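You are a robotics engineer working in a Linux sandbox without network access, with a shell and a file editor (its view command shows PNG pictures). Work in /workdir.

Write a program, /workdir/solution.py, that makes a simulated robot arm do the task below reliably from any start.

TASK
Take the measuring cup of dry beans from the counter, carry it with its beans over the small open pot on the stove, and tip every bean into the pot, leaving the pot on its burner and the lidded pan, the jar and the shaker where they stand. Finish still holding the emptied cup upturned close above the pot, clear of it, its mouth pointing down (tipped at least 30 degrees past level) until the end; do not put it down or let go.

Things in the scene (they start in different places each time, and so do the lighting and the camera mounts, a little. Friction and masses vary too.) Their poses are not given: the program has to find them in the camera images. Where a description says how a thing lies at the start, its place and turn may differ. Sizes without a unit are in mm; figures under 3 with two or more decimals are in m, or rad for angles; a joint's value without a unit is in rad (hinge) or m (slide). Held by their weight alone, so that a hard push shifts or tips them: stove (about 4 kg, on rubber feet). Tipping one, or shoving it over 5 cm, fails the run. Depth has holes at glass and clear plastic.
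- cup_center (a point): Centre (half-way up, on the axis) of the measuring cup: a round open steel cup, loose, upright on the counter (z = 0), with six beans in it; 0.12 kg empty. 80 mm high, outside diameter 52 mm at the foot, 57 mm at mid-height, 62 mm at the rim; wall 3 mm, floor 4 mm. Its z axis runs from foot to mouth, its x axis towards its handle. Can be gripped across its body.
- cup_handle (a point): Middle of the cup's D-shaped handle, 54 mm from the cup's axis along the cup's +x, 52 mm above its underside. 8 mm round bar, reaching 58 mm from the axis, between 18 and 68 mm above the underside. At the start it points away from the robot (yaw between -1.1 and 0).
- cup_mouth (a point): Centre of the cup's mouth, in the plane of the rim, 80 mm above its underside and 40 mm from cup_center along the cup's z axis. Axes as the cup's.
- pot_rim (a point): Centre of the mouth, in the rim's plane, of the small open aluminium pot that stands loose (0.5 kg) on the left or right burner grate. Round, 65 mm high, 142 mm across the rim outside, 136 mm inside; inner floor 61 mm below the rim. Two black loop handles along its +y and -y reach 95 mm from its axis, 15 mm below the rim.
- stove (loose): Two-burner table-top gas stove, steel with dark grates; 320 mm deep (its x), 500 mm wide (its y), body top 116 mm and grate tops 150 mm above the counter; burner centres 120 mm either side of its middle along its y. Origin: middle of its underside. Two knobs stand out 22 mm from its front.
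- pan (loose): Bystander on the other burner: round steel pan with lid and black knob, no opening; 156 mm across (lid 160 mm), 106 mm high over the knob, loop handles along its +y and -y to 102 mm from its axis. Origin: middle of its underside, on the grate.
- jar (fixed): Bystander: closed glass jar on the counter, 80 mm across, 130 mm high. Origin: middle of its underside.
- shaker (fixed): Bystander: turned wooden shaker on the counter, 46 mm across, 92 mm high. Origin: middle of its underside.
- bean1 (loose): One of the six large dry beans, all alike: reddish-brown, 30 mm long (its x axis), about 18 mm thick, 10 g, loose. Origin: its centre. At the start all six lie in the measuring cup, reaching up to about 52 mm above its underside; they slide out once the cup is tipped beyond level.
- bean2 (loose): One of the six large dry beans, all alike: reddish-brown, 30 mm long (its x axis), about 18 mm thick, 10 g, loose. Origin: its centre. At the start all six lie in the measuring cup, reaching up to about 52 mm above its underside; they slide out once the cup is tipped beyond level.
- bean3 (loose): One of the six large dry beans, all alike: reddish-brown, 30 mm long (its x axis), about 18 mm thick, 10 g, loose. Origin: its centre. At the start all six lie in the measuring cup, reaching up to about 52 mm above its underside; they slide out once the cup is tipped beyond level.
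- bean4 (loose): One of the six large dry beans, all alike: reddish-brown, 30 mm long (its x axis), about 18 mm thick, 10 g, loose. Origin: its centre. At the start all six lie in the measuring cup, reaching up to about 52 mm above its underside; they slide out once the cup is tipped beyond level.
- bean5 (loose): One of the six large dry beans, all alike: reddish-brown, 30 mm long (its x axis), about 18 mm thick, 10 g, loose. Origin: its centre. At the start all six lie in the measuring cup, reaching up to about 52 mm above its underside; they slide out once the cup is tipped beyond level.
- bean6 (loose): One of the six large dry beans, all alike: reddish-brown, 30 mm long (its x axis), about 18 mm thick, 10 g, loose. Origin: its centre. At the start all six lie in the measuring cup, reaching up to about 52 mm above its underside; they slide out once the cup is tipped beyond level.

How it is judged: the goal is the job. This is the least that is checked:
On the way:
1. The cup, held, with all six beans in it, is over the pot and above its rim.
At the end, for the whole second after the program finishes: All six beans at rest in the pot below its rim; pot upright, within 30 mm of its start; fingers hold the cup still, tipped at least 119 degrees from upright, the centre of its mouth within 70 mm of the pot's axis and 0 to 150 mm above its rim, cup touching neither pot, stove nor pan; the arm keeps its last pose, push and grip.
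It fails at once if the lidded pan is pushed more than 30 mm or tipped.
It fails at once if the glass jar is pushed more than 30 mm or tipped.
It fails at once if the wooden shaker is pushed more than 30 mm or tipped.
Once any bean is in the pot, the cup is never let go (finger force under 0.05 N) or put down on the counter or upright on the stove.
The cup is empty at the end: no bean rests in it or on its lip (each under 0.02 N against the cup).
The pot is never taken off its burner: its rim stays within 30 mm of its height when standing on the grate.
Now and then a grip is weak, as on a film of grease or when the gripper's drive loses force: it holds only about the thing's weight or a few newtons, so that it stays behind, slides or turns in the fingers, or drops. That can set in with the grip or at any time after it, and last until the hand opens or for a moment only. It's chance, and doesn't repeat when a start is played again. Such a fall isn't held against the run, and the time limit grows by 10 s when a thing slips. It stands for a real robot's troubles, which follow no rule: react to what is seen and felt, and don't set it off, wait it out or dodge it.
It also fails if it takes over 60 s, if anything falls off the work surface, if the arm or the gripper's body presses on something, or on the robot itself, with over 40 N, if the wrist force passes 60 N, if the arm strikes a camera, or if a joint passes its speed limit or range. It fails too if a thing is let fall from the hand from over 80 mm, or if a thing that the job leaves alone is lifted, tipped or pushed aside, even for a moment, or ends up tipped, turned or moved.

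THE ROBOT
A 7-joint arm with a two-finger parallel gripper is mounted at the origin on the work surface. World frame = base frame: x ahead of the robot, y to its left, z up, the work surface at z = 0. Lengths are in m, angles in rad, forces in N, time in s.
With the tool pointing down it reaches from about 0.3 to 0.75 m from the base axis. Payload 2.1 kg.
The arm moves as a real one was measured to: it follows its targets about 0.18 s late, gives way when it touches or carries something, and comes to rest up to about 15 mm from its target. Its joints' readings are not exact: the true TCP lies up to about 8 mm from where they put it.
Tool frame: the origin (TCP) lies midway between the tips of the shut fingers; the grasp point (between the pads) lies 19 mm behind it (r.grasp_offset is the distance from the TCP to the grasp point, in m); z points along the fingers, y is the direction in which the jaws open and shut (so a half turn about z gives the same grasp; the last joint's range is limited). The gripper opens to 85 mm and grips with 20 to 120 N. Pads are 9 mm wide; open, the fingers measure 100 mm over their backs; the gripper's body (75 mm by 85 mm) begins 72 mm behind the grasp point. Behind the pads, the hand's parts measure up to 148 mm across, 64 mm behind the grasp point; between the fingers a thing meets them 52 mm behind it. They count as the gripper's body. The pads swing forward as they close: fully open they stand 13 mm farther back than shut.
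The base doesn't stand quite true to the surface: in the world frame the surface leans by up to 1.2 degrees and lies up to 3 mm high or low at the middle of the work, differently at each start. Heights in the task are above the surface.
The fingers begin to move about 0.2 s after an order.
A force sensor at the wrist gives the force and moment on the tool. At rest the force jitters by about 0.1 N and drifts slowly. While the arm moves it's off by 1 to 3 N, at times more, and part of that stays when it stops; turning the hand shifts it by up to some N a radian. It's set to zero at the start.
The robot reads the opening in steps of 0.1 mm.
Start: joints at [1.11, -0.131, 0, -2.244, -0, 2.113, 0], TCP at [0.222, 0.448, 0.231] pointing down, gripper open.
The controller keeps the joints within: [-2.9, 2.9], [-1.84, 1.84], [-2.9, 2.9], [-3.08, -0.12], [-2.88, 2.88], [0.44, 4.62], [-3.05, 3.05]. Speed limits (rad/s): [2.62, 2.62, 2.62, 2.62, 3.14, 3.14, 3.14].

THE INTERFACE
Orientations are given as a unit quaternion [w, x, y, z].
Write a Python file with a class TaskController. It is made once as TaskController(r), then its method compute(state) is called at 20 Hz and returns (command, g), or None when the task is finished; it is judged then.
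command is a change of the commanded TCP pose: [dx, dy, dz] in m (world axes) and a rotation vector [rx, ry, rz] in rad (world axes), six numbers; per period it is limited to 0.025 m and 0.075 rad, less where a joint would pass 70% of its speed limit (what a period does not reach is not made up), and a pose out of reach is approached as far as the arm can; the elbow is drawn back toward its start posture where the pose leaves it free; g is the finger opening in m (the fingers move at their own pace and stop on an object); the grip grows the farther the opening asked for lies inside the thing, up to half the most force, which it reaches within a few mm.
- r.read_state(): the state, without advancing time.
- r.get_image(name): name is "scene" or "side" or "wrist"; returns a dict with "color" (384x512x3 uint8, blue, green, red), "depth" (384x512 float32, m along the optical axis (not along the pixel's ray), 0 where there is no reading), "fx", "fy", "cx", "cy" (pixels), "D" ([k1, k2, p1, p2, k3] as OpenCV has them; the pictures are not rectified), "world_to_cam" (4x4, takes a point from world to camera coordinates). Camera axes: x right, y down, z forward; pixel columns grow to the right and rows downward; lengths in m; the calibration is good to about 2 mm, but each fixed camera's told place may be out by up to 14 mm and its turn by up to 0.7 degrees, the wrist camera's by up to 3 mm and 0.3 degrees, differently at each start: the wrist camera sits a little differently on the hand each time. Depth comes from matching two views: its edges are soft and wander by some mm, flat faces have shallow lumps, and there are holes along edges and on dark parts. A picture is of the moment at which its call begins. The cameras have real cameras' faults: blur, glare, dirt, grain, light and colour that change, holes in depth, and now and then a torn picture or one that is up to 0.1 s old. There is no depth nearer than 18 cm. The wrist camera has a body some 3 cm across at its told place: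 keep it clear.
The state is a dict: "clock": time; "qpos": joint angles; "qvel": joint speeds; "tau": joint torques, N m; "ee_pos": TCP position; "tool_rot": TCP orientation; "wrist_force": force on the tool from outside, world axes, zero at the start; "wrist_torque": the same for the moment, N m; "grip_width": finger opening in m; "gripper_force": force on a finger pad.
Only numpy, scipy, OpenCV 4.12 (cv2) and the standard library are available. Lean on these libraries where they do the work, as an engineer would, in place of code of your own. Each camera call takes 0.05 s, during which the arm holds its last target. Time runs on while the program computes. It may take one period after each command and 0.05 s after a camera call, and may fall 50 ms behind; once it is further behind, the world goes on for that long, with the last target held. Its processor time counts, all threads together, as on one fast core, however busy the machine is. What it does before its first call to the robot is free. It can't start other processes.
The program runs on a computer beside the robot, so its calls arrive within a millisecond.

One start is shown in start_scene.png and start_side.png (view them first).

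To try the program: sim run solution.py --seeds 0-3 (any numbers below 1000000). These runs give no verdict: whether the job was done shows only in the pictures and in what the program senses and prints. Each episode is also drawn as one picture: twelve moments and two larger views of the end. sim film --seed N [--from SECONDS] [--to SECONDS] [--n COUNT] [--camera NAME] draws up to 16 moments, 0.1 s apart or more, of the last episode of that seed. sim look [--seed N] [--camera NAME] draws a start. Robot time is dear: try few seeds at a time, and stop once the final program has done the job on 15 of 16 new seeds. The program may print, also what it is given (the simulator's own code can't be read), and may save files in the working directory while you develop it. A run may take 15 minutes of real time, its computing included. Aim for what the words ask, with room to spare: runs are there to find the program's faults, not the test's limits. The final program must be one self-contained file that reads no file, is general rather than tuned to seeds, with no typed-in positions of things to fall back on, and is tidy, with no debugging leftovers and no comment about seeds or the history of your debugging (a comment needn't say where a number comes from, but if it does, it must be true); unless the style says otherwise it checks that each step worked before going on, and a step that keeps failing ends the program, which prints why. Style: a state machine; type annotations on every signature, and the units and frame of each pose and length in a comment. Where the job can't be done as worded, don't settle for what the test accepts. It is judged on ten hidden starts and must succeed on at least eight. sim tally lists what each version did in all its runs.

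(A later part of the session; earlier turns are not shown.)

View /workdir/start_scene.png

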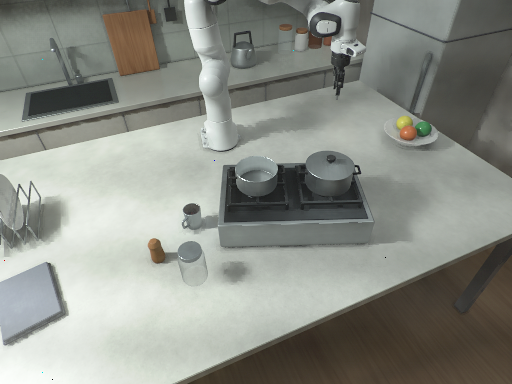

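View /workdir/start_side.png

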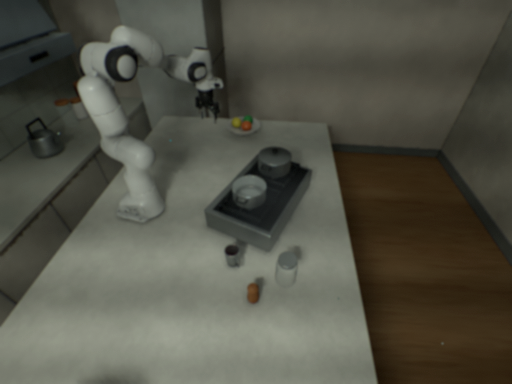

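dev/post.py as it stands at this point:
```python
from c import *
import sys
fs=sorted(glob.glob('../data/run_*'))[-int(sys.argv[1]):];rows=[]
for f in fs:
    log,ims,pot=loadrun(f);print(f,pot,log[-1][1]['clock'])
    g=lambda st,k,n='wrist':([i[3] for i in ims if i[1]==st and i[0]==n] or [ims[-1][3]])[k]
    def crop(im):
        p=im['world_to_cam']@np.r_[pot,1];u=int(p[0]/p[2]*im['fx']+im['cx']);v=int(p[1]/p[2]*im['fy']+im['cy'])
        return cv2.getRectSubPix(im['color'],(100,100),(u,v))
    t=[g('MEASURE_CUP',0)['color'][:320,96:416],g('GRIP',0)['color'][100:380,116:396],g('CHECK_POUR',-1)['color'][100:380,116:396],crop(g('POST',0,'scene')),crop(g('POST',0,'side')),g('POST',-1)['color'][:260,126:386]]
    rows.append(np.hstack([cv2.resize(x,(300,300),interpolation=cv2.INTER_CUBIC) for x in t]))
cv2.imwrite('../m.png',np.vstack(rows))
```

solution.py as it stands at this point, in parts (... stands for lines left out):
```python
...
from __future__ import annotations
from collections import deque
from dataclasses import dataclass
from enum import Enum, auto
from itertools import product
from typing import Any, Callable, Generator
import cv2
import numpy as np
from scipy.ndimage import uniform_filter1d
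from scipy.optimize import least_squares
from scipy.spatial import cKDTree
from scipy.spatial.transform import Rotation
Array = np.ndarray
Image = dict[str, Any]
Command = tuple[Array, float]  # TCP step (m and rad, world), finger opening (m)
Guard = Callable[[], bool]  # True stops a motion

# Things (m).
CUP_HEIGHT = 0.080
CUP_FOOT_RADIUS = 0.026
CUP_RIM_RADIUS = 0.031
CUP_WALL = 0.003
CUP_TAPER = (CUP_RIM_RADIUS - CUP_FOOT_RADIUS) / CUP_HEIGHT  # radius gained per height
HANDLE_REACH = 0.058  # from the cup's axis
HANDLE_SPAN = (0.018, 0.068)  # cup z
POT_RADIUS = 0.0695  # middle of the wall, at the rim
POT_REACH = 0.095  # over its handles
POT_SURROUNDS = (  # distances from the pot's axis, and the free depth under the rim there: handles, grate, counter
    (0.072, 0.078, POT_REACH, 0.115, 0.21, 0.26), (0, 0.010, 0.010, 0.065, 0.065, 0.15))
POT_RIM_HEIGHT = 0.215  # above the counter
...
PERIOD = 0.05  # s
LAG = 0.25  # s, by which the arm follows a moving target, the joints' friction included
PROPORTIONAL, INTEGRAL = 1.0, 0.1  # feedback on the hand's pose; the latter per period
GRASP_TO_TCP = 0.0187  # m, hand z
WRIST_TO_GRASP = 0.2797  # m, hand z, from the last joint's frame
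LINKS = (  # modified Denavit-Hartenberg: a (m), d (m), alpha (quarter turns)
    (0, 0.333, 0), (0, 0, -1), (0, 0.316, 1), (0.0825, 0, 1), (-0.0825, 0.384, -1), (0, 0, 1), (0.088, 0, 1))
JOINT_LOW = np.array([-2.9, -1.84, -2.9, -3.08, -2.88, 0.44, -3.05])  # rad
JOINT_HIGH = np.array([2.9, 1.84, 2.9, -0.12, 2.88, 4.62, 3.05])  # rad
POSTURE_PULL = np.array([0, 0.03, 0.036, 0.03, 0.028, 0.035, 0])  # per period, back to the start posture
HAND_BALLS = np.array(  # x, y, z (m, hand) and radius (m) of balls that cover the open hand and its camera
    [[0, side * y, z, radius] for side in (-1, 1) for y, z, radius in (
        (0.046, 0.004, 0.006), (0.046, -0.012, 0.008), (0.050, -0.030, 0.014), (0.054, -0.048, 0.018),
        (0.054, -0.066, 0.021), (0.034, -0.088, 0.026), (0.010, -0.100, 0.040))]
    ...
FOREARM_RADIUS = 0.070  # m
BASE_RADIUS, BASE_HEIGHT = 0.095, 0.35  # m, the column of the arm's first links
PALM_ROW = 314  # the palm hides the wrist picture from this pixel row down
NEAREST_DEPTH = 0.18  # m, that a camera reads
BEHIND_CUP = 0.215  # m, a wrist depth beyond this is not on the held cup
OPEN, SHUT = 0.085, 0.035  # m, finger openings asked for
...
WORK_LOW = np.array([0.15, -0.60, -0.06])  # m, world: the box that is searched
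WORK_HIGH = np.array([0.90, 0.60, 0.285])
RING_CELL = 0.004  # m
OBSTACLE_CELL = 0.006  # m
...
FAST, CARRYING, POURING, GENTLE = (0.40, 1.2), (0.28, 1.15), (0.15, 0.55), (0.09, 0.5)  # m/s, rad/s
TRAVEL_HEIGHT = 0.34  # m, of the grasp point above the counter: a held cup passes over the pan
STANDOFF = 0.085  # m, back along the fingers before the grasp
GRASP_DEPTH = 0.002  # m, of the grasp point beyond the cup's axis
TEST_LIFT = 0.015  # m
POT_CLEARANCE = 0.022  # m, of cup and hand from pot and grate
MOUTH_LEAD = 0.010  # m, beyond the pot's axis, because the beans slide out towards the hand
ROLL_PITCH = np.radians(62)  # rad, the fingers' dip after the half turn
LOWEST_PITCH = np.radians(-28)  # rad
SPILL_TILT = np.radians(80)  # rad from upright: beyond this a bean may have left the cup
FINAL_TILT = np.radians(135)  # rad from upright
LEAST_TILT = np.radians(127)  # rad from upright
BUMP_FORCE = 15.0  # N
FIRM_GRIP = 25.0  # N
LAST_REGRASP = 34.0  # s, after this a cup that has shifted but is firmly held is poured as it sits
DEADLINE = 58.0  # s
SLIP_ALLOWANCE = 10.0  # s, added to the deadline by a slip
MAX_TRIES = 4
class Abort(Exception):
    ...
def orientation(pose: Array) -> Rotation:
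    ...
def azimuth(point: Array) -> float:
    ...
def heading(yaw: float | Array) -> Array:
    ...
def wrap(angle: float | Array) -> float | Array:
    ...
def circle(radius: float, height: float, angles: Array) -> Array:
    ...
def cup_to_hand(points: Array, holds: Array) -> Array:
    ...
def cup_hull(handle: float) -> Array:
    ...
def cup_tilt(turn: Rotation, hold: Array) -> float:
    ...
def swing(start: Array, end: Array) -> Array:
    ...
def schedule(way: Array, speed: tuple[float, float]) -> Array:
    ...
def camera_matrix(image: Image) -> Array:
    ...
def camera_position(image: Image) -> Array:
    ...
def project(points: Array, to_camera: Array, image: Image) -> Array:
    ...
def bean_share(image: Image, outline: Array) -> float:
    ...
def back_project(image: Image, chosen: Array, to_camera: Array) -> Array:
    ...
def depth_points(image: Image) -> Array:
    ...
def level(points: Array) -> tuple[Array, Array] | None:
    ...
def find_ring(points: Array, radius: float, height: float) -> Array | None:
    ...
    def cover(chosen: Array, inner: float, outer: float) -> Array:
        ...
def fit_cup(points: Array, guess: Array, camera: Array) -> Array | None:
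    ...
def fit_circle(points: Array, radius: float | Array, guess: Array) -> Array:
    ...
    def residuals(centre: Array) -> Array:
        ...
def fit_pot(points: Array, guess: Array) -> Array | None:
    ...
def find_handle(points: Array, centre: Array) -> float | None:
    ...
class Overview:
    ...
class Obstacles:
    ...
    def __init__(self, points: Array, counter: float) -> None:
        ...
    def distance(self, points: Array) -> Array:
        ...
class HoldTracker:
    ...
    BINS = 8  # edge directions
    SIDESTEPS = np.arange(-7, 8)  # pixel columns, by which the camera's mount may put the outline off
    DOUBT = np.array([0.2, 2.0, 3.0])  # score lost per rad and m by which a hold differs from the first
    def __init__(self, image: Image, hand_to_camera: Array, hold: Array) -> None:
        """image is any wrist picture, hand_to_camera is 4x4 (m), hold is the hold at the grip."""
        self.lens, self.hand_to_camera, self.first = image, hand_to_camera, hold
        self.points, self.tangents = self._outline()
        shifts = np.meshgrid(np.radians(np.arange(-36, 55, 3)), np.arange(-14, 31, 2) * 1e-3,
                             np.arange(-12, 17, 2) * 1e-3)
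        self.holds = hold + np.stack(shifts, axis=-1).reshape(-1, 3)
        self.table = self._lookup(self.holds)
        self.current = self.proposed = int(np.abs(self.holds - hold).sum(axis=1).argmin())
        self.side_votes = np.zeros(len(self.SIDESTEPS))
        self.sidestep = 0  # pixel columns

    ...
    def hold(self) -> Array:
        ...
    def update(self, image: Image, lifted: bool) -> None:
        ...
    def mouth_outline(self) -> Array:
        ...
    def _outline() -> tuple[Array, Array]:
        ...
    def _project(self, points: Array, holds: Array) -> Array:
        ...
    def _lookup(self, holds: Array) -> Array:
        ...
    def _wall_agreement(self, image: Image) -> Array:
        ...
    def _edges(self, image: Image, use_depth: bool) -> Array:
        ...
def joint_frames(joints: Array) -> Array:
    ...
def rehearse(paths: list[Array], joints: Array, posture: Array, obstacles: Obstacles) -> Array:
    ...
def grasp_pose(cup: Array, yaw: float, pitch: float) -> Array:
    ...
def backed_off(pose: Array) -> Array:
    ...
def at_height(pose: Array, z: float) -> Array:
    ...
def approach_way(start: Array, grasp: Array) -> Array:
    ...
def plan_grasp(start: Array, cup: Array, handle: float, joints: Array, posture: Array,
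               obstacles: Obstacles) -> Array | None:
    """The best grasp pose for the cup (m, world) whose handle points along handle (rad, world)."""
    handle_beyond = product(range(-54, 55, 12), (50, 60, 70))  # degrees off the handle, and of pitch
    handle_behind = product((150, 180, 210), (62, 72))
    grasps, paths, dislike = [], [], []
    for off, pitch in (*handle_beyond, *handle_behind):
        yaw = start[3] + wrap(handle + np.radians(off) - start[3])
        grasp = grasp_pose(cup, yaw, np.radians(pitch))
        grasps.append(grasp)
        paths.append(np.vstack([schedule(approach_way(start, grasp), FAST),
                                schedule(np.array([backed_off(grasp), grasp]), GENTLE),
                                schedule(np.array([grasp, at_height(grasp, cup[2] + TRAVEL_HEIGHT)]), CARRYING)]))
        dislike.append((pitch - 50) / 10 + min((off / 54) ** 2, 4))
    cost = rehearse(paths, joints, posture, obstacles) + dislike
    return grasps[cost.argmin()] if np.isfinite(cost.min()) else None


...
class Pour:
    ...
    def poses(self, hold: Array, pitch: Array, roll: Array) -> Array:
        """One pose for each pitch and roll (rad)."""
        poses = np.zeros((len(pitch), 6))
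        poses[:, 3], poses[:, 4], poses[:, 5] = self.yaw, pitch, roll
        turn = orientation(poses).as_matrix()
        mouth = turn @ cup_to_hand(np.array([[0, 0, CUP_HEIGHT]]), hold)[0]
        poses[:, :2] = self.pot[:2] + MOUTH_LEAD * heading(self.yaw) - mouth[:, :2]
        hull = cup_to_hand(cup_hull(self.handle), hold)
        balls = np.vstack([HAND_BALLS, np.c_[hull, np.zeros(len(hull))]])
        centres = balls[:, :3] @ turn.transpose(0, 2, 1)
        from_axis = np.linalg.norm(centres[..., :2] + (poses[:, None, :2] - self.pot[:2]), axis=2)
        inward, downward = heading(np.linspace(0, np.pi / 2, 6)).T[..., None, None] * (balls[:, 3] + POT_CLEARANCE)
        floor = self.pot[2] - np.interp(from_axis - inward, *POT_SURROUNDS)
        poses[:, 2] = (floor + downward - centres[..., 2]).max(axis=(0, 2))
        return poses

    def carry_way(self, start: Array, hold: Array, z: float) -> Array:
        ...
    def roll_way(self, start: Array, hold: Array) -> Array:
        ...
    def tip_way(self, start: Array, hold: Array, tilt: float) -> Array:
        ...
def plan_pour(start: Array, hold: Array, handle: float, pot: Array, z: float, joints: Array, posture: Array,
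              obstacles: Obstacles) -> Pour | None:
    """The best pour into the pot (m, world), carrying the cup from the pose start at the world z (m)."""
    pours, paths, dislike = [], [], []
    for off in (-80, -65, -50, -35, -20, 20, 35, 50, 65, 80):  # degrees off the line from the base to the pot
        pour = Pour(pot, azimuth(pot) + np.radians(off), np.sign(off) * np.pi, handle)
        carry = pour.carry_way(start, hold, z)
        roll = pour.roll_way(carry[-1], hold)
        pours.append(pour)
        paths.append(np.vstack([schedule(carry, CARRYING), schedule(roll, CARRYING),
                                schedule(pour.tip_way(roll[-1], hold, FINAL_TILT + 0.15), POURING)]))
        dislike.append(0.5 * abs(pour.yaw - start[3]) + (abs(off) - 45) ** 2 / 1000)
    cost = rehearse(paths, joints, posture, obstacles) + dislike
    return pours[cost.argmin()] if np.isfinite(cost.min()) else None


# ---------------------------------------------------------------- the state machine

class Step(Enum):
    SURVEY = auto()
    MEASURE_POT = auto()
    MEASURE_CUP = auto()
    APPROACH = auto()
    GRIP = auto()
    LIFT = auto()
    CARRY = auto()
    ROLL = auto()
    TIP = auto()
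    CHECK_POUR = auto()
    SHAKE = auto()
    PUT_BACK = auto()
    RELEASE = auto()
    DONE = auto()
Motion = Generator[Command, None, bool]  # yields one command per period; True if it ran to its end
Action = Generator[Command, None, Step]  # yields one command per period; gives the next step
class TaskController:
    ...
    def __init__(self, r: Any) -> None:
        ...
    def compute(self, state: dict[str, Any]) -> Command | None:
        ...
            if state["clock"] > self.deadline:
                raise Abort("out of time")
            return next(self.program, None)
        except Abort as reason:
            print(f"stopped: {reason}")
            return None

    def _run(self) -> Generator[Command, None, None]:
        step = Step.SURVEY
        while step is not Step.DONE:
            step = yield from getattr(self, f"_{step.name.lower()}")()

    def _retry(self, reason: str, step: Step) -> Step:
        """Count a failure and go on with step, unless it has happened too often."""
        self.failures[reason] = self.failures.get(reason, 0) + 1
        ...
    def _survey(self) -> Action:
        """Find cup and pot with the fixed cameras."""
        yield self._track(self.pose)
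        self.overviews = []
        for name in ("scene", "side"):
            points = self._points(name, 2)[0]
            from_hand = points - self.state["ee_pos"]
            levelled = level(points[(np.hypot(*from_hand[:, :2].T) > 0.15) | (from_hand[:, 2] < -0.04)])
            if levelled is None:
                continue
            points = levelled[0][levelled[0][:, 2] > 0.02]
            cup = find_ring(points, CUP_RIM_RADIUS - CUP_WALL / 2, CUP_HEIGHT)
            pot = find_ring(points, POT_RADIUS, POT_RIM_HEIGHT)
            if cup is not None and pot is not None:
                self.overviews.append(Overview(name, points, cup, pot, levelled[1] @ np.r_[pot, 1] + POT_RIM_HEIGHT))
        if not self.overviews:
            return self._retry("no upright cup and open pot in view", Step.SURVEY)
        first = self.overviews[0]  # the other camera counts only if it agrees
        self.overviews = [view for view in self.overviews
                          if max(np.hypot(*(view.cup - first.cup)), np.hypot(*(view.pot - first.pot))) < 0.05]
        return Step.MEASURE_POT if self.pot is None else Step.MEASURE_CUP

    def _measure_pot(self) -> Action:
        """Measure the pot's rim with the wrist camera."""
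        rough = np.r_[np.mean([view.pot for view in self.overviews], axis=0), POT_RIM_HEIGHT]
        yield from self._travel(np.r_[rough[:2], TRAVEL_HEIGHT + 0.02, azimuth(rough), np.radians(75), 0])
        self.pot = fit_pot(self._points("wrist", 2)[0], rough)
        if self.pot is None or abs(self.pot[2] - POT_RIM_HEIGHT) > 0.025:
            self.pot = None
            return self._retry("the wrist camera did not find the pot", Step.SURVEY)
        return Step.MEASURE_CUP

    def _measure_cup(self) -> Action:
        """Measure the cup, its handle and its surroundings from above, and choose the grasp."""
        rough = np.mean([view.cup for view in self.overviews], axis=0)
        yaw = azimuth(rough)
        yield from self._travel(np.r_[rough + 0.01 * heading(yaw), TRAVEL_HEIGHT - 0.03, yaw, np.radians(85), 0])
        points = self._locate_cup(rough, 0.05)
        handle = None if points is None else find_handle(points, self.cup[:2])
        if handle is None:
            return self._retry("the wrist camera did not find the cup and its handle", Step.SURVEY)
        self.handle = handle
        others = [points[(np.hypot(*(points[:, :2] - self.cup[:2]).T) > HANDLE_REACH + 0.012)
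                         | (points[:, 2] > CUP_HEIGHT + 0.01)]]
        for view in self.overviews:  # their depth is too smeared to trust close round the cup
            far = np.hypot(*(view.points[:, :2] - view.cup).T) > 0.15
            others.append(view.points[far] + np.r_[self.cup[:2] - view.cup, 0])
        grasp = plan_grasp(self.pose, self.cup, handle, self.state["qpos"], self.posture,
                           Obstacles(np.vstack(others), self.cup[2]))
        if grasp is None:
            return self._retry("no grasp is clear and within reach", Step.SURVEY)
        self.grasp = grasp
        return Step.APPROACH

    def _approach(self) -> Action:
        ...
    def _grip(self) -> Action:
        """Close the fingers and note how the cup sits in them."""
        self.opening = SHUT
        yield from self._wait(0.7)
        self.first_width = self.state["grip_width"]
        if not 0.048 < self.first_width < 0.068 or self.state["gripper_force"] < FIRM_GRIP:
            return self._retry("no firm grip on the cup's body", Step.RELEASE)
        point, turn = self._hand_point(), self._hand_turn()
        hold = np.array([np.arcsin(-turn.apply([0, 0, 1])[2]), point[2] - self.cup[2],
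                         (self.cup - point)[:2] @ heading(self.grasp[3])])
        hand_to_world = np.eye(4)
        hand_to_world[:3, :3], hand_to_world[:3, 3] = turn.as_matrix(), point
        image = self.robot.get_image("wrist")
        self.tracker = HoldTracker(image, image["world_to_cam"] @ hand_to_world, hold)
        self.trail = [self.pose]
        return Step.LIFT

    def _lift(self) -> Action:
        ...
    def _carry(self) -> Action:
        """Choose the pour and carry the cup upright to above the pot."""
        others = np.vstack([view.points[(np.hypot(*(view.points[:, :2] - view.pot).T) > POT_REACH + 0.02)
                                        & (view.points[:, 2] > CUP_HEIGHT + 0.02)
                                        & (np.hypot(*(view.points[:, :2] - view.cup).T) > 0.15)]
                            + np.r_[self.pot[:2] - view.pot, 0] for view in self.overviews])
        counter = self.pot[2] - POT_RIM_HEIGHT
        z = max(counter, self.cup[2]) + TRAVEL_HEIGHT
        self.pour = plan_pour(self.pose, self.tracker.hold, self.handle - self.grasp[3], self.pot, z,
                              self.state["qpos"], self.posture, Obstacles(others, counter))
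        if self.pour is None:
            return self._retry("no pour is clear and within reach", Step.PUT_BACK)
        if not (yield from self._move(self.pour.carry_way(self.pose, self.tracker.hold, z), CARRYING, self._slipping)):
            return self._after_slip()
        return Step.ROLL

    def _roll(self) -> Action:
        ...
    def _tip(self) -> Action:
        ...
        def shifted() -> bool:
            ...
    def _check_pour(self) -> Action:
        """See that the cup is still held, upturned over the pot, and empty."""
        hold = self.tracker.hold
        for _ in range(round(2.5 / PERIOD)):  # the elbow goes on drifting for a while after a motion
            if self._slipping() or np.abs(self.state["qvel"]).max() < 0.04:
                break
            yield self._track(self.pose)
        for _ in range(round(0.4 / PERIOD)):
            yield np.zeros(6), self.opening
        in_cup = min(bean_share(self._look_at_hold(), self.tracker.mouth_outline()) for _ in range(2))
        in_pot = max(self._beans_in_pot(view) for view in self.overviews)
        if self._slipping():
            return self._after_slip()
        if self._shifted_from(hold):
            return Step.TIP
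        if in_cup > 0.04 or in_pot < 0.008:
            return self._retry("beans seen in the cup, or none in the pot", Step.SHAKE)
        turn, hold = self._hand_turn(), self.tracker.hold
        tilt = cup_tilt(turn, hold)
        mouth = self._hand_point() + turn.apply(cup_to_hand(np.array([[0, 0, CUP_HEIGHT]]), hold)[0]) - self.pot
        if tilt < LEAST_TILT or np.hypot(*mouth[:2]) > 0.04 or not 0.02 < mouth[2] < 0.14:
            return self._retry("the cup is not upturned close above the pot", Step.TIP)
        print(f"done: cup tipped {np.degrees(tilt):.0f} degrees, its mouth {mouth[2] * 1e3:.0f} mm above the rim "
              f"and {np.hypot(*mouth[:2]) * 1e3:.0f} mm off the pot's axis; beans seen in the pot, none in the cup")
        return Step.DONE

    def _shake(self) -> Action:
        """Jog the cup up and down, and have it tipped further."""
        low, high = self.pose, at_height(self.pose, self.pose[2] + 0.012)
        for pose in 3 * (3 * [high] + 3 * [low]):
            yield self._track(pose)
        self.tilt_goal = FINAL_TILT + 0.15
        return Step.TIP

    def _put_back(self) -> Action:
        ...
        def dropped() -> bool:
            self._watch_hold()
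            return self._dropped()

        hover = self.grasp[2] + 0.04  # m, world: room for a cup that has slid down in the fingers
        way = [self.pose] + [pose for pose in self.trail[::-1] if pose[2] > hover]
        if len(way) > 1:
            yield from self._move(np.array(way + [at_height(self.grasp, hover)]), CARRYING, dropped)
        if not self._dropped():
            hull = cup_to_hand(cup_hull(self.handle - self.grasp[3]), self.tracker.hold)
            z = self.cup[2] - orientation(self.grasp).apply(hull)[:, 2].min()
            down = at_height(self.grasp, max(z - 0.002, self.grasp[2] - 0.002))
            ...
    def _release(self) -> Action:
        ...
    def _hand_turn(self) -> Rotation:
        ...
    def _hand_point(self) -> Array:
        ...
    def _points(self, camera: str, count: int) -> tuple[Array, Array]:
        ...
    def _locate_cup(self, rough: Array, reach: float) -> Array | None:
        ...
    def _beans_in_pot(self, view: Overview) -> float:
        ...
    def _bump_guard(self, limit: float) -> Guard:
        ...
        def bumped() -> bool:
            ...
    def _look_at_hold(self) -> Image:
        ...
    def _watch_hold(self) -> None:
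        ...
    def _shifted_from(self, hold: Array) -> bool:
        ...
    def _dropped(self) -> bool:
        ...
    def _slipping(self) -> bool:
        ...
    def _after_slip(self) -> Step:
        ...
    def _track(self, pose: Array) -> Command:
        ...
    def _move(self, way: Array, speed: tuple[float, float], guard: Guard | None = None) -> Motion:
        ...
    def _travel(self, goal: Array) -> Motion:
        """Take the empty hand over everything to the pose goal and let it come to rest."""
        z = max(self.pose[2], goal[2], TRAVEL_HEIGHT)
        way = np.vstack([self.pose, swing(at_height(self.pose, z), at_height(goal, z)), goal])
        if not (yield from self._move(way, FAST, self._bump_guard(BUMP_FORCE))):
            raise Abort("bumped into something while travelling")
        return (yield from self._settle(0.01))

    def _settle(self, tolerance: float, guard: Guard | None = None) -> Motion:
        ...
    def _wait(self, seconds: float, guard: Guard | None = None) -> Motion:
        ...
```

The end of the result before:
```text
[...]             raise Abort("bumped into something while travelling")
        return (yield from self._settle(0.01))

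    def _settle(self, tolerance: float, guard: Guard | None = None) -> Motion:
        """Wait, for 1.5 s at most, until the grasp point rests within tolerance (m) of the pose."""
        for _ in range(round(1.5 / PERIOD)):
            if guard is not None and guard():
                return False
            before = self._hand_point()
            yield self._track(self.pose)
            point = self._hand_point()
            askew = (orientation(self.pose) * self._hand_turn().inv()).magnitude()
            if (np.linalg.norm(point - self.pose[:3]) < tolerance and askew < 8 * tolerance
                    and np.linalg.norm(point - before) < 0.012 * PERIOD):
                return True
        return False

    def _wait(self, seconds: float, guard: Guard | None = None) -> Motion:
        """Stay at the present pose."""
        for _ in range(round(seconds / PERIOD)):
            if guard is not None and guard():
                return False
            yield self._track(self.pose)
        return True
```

```bash
cd /workdir; python3 - <<'E'
s=open('solution.py').read()
def rep(a,b):
    global s
    assert s.count(a)==1,(a,s.count(a)); s=s.replace(a,b)
rep("in_pot < 0.008","in_pot < 0.004")
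rep("FINAL_TILT + 0.15), POURING","STEEPEST_TILT), POURING")
rep("self.tilt_goal = FINAL_TILT + 0.15","self.tilt_goal = STEEPEST_TILT")
rep("LEAST_TILT = np.radians(127)  # rad from upright","STEEPEST_TILT = np.radians(143)  # rad from upright, for beans that stick\nLEAST_TILT = np.radians(127)  # rad from upright, accepted at the end")
rep("""self.state["gripper_force"] < FIRM_GRIP:
            return self._retry("no firm""","""self.state["gripper_force"] < FIRM_GRIP:  # m, N
            return self._retry("no firm""")
rep("""        mouth = self._hand_point() + turn.apply(cup_to_hand(np.array([[0, 0, CUP_HEIGHT]]), hold)[0]) - self.pot
""","""        mouth = self._hand_point() + turn.apply(cup_to_hand(CUP_MOUTH, hold)[0]) - self.pot  # m from the rim, world
""")
rep("mouth = turn @ cup_to_hand(np.array([[0, 0, CUP_HEIGHT]]), hold)[0]","mouth = turn @ cup_to_hand(CUP_MOUTH, hold)[0]  # m from the grasp point, world")
rep("CUP_FOOT_RADIUS = 0.026\n","CUP_MOUTH = np.array([[0, 0, CUP_HEIGHT]])  # cup frame\nCUP_FOOT_RADIUS = 0.026\n")
rep("""            from_hand = points - self.state["ee_pos"]
""","""            from_hand = points - self.state["ee_pos"]  # m, world: the hand itself is left out
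""")
rep("""        rough = np.r_[np.mean([view.pot for view in self.overviews], axis=0), POT_RIM_HEIGHT]
""","""        rough = np.r_[np.mean([view.pot for view in self.overviews], axis=0), POT_RIM_HEIGHT]  # m, world
""")
rep("""        rough = np.mean([view.cup for view in self.overviews], axis=0)
""","""        rough = np.mean([view.cup for view in self.overviews], axis=0)  # x, y (m, world)
""")
rep("""        counter = self.pot[2] - POT_RIM_HEIGHT
        z = max(counter, self.cup[2]) + TRAVEL_HEIGHT
""","""        counter = self.pot[2] - POT_RIM_HEIGHT  # m, world z
        z = max(counter, self.cup[2]) + TRAVEL_HEIGHT  # m, world
""")
rep("""apply(hull)[:, 2].min()
""","""apply(hull)[:, 2].min()  # m, world: the cup touches down
""")
rep("""        z = max(self.pose[2], goal[2], TRAVEL_HEIGHT)
""","""        z = max(self.pose[2], goal[2], TRAVEL_HEIGHT)  # m, world
""")
rep("""        low, high = self.pose, at_height(self.pose, self.pose[2] + 0.012)
""","""        low, high = self.pose, at_height(self.pose, self.pose[2] + 0.012)  # poses, 12 mm apart in world z
""")
rep("""np.arange(-12, 17, 2) * 1e-3)""","""np.arange(-12, 17, 2) * 1e-3)  # rad, m, m (cup)""")
rep("""        shifts = np.meshgrid(np.radians(np.arange(-36, 55, 3)), np.arange(-14, 31, 2) * 1e-3,
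""","""        shifts = np.meshgrid(np.radians(np.arange(-36, 55, 3)), np.arange(-14, 31, 2) * 1e-3,
""")
rep("""class Step(Enum):
""","""class Step(Enum):
    \"\"\"The states, in their usual order; SHAKE, PUT_BACK and RELEASE are for recovery.\"\"\"
""")
rep("""    def _run(self) -> Generator[Command, None, None]:
""","""    def _run(self) -> Generator[Command, None, None]:
        \"\"\"Go from step to step until the job is done.\"\"\"
""")
open('solution.py','w').write(s)
E
awk 'length>120{print FILENAME":"NR}' solution.py
(sed 's/(50, 60, 70))/(70,))/' solution.py; cat dev/tail.py; cat <<'E'
_b=TaskController._beans_in_pot
TaskController._beans_in_pot=lambda s,v: _b(s,v) if s.failures else 0.0
E
) > dev/d.py; sim run dev/d.py --seeds 4-4 | grep -Ev "SURVEY $|MEASURE_POT"; cd dev; python3 post.py 1; cd ..; sim film --seed 4 --from 22 --to 23 --n 1 --camera scene
```

View /workdir/m.png

```text
seed 4: ran (33.13 s, 0.13 s of it while the program computed)
  peaks (forces smoothed over 0.04 s; joint_speed as a share of its limit): {'wrist_N': 6.42, 'joint_speed': 0.57}
  printed:
    4.6 MEASURE_CUP [ 0.506 -0.186  0.002] handle -0.10 off 30 p 70
    8.7 APPROACH [ 0.508 -0.178  0.   ] q [-0.246  0.254 -0.095 -2.406  0.882  2.8   -1.571]
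    9.4 GRIP [ 1.213  0.054 -0.004] w 58.5 f 64 sh [0. 0. 0.] side 0
    10.4 LIFT  w 58.5 f 63 sh [ 0. -4.  0.] side -2
    14.1 CARRY  w 58.5 f 63 sh [ 0. -4.  0.] side -2
    17.9 ROLL  w 58.5 f 63 sh [ 0. -4.  0.] side -2
    19.9 TIP  w 58.5 f 63 sh [-3.  4.  6.] side -2 q [ 0.51   0.097  0.08  -2.227 -1.917  2.383 -0.82 ]
    22.6 TIP  w 58.0 f 63 sh [ 0. -2.  4.] side -1 q [ 0.889  0.331 -0.149 -2.333 -2.306  1.537 -0.348]
    25.9 s: beans seen in the cup, or none in the pot; going to SHAKE
    25.9 CHECK_POUR  w 58.0 f 63 sh [ 0. -2.  4.] side -1
    26.9 SHAKE  w 58.0 f 63 sh [ 0. -2.  4.] side -1
    28.5 TIP  w 58.0 f 63 sh [ 0. -2.  4.] side -1 q [ 1.22   0.396 -0.5   -2.292 -2.251  1.531 -0.287]
    done: cup tipped 139 degrees, its mouth 124 mm above the rim and 9 mm off the pot's axis; beans seen in the pot, none in the cup
    29.0 CHECK_POUR  w 58.0 f 63 sh [ 0. -2.  4.] side -1
    pot share [0.051, 0.105]
    /workdir/data/run_1799221615.39.pkl
seed 4 drawn, picture: /workdir/pics/film_33_4.png
1 run
../data/run_1799221615.39.pkl [0.5859 0.2811 0.216 ] 31.7333
picture: /workdir/pics/part_0_4.png
```

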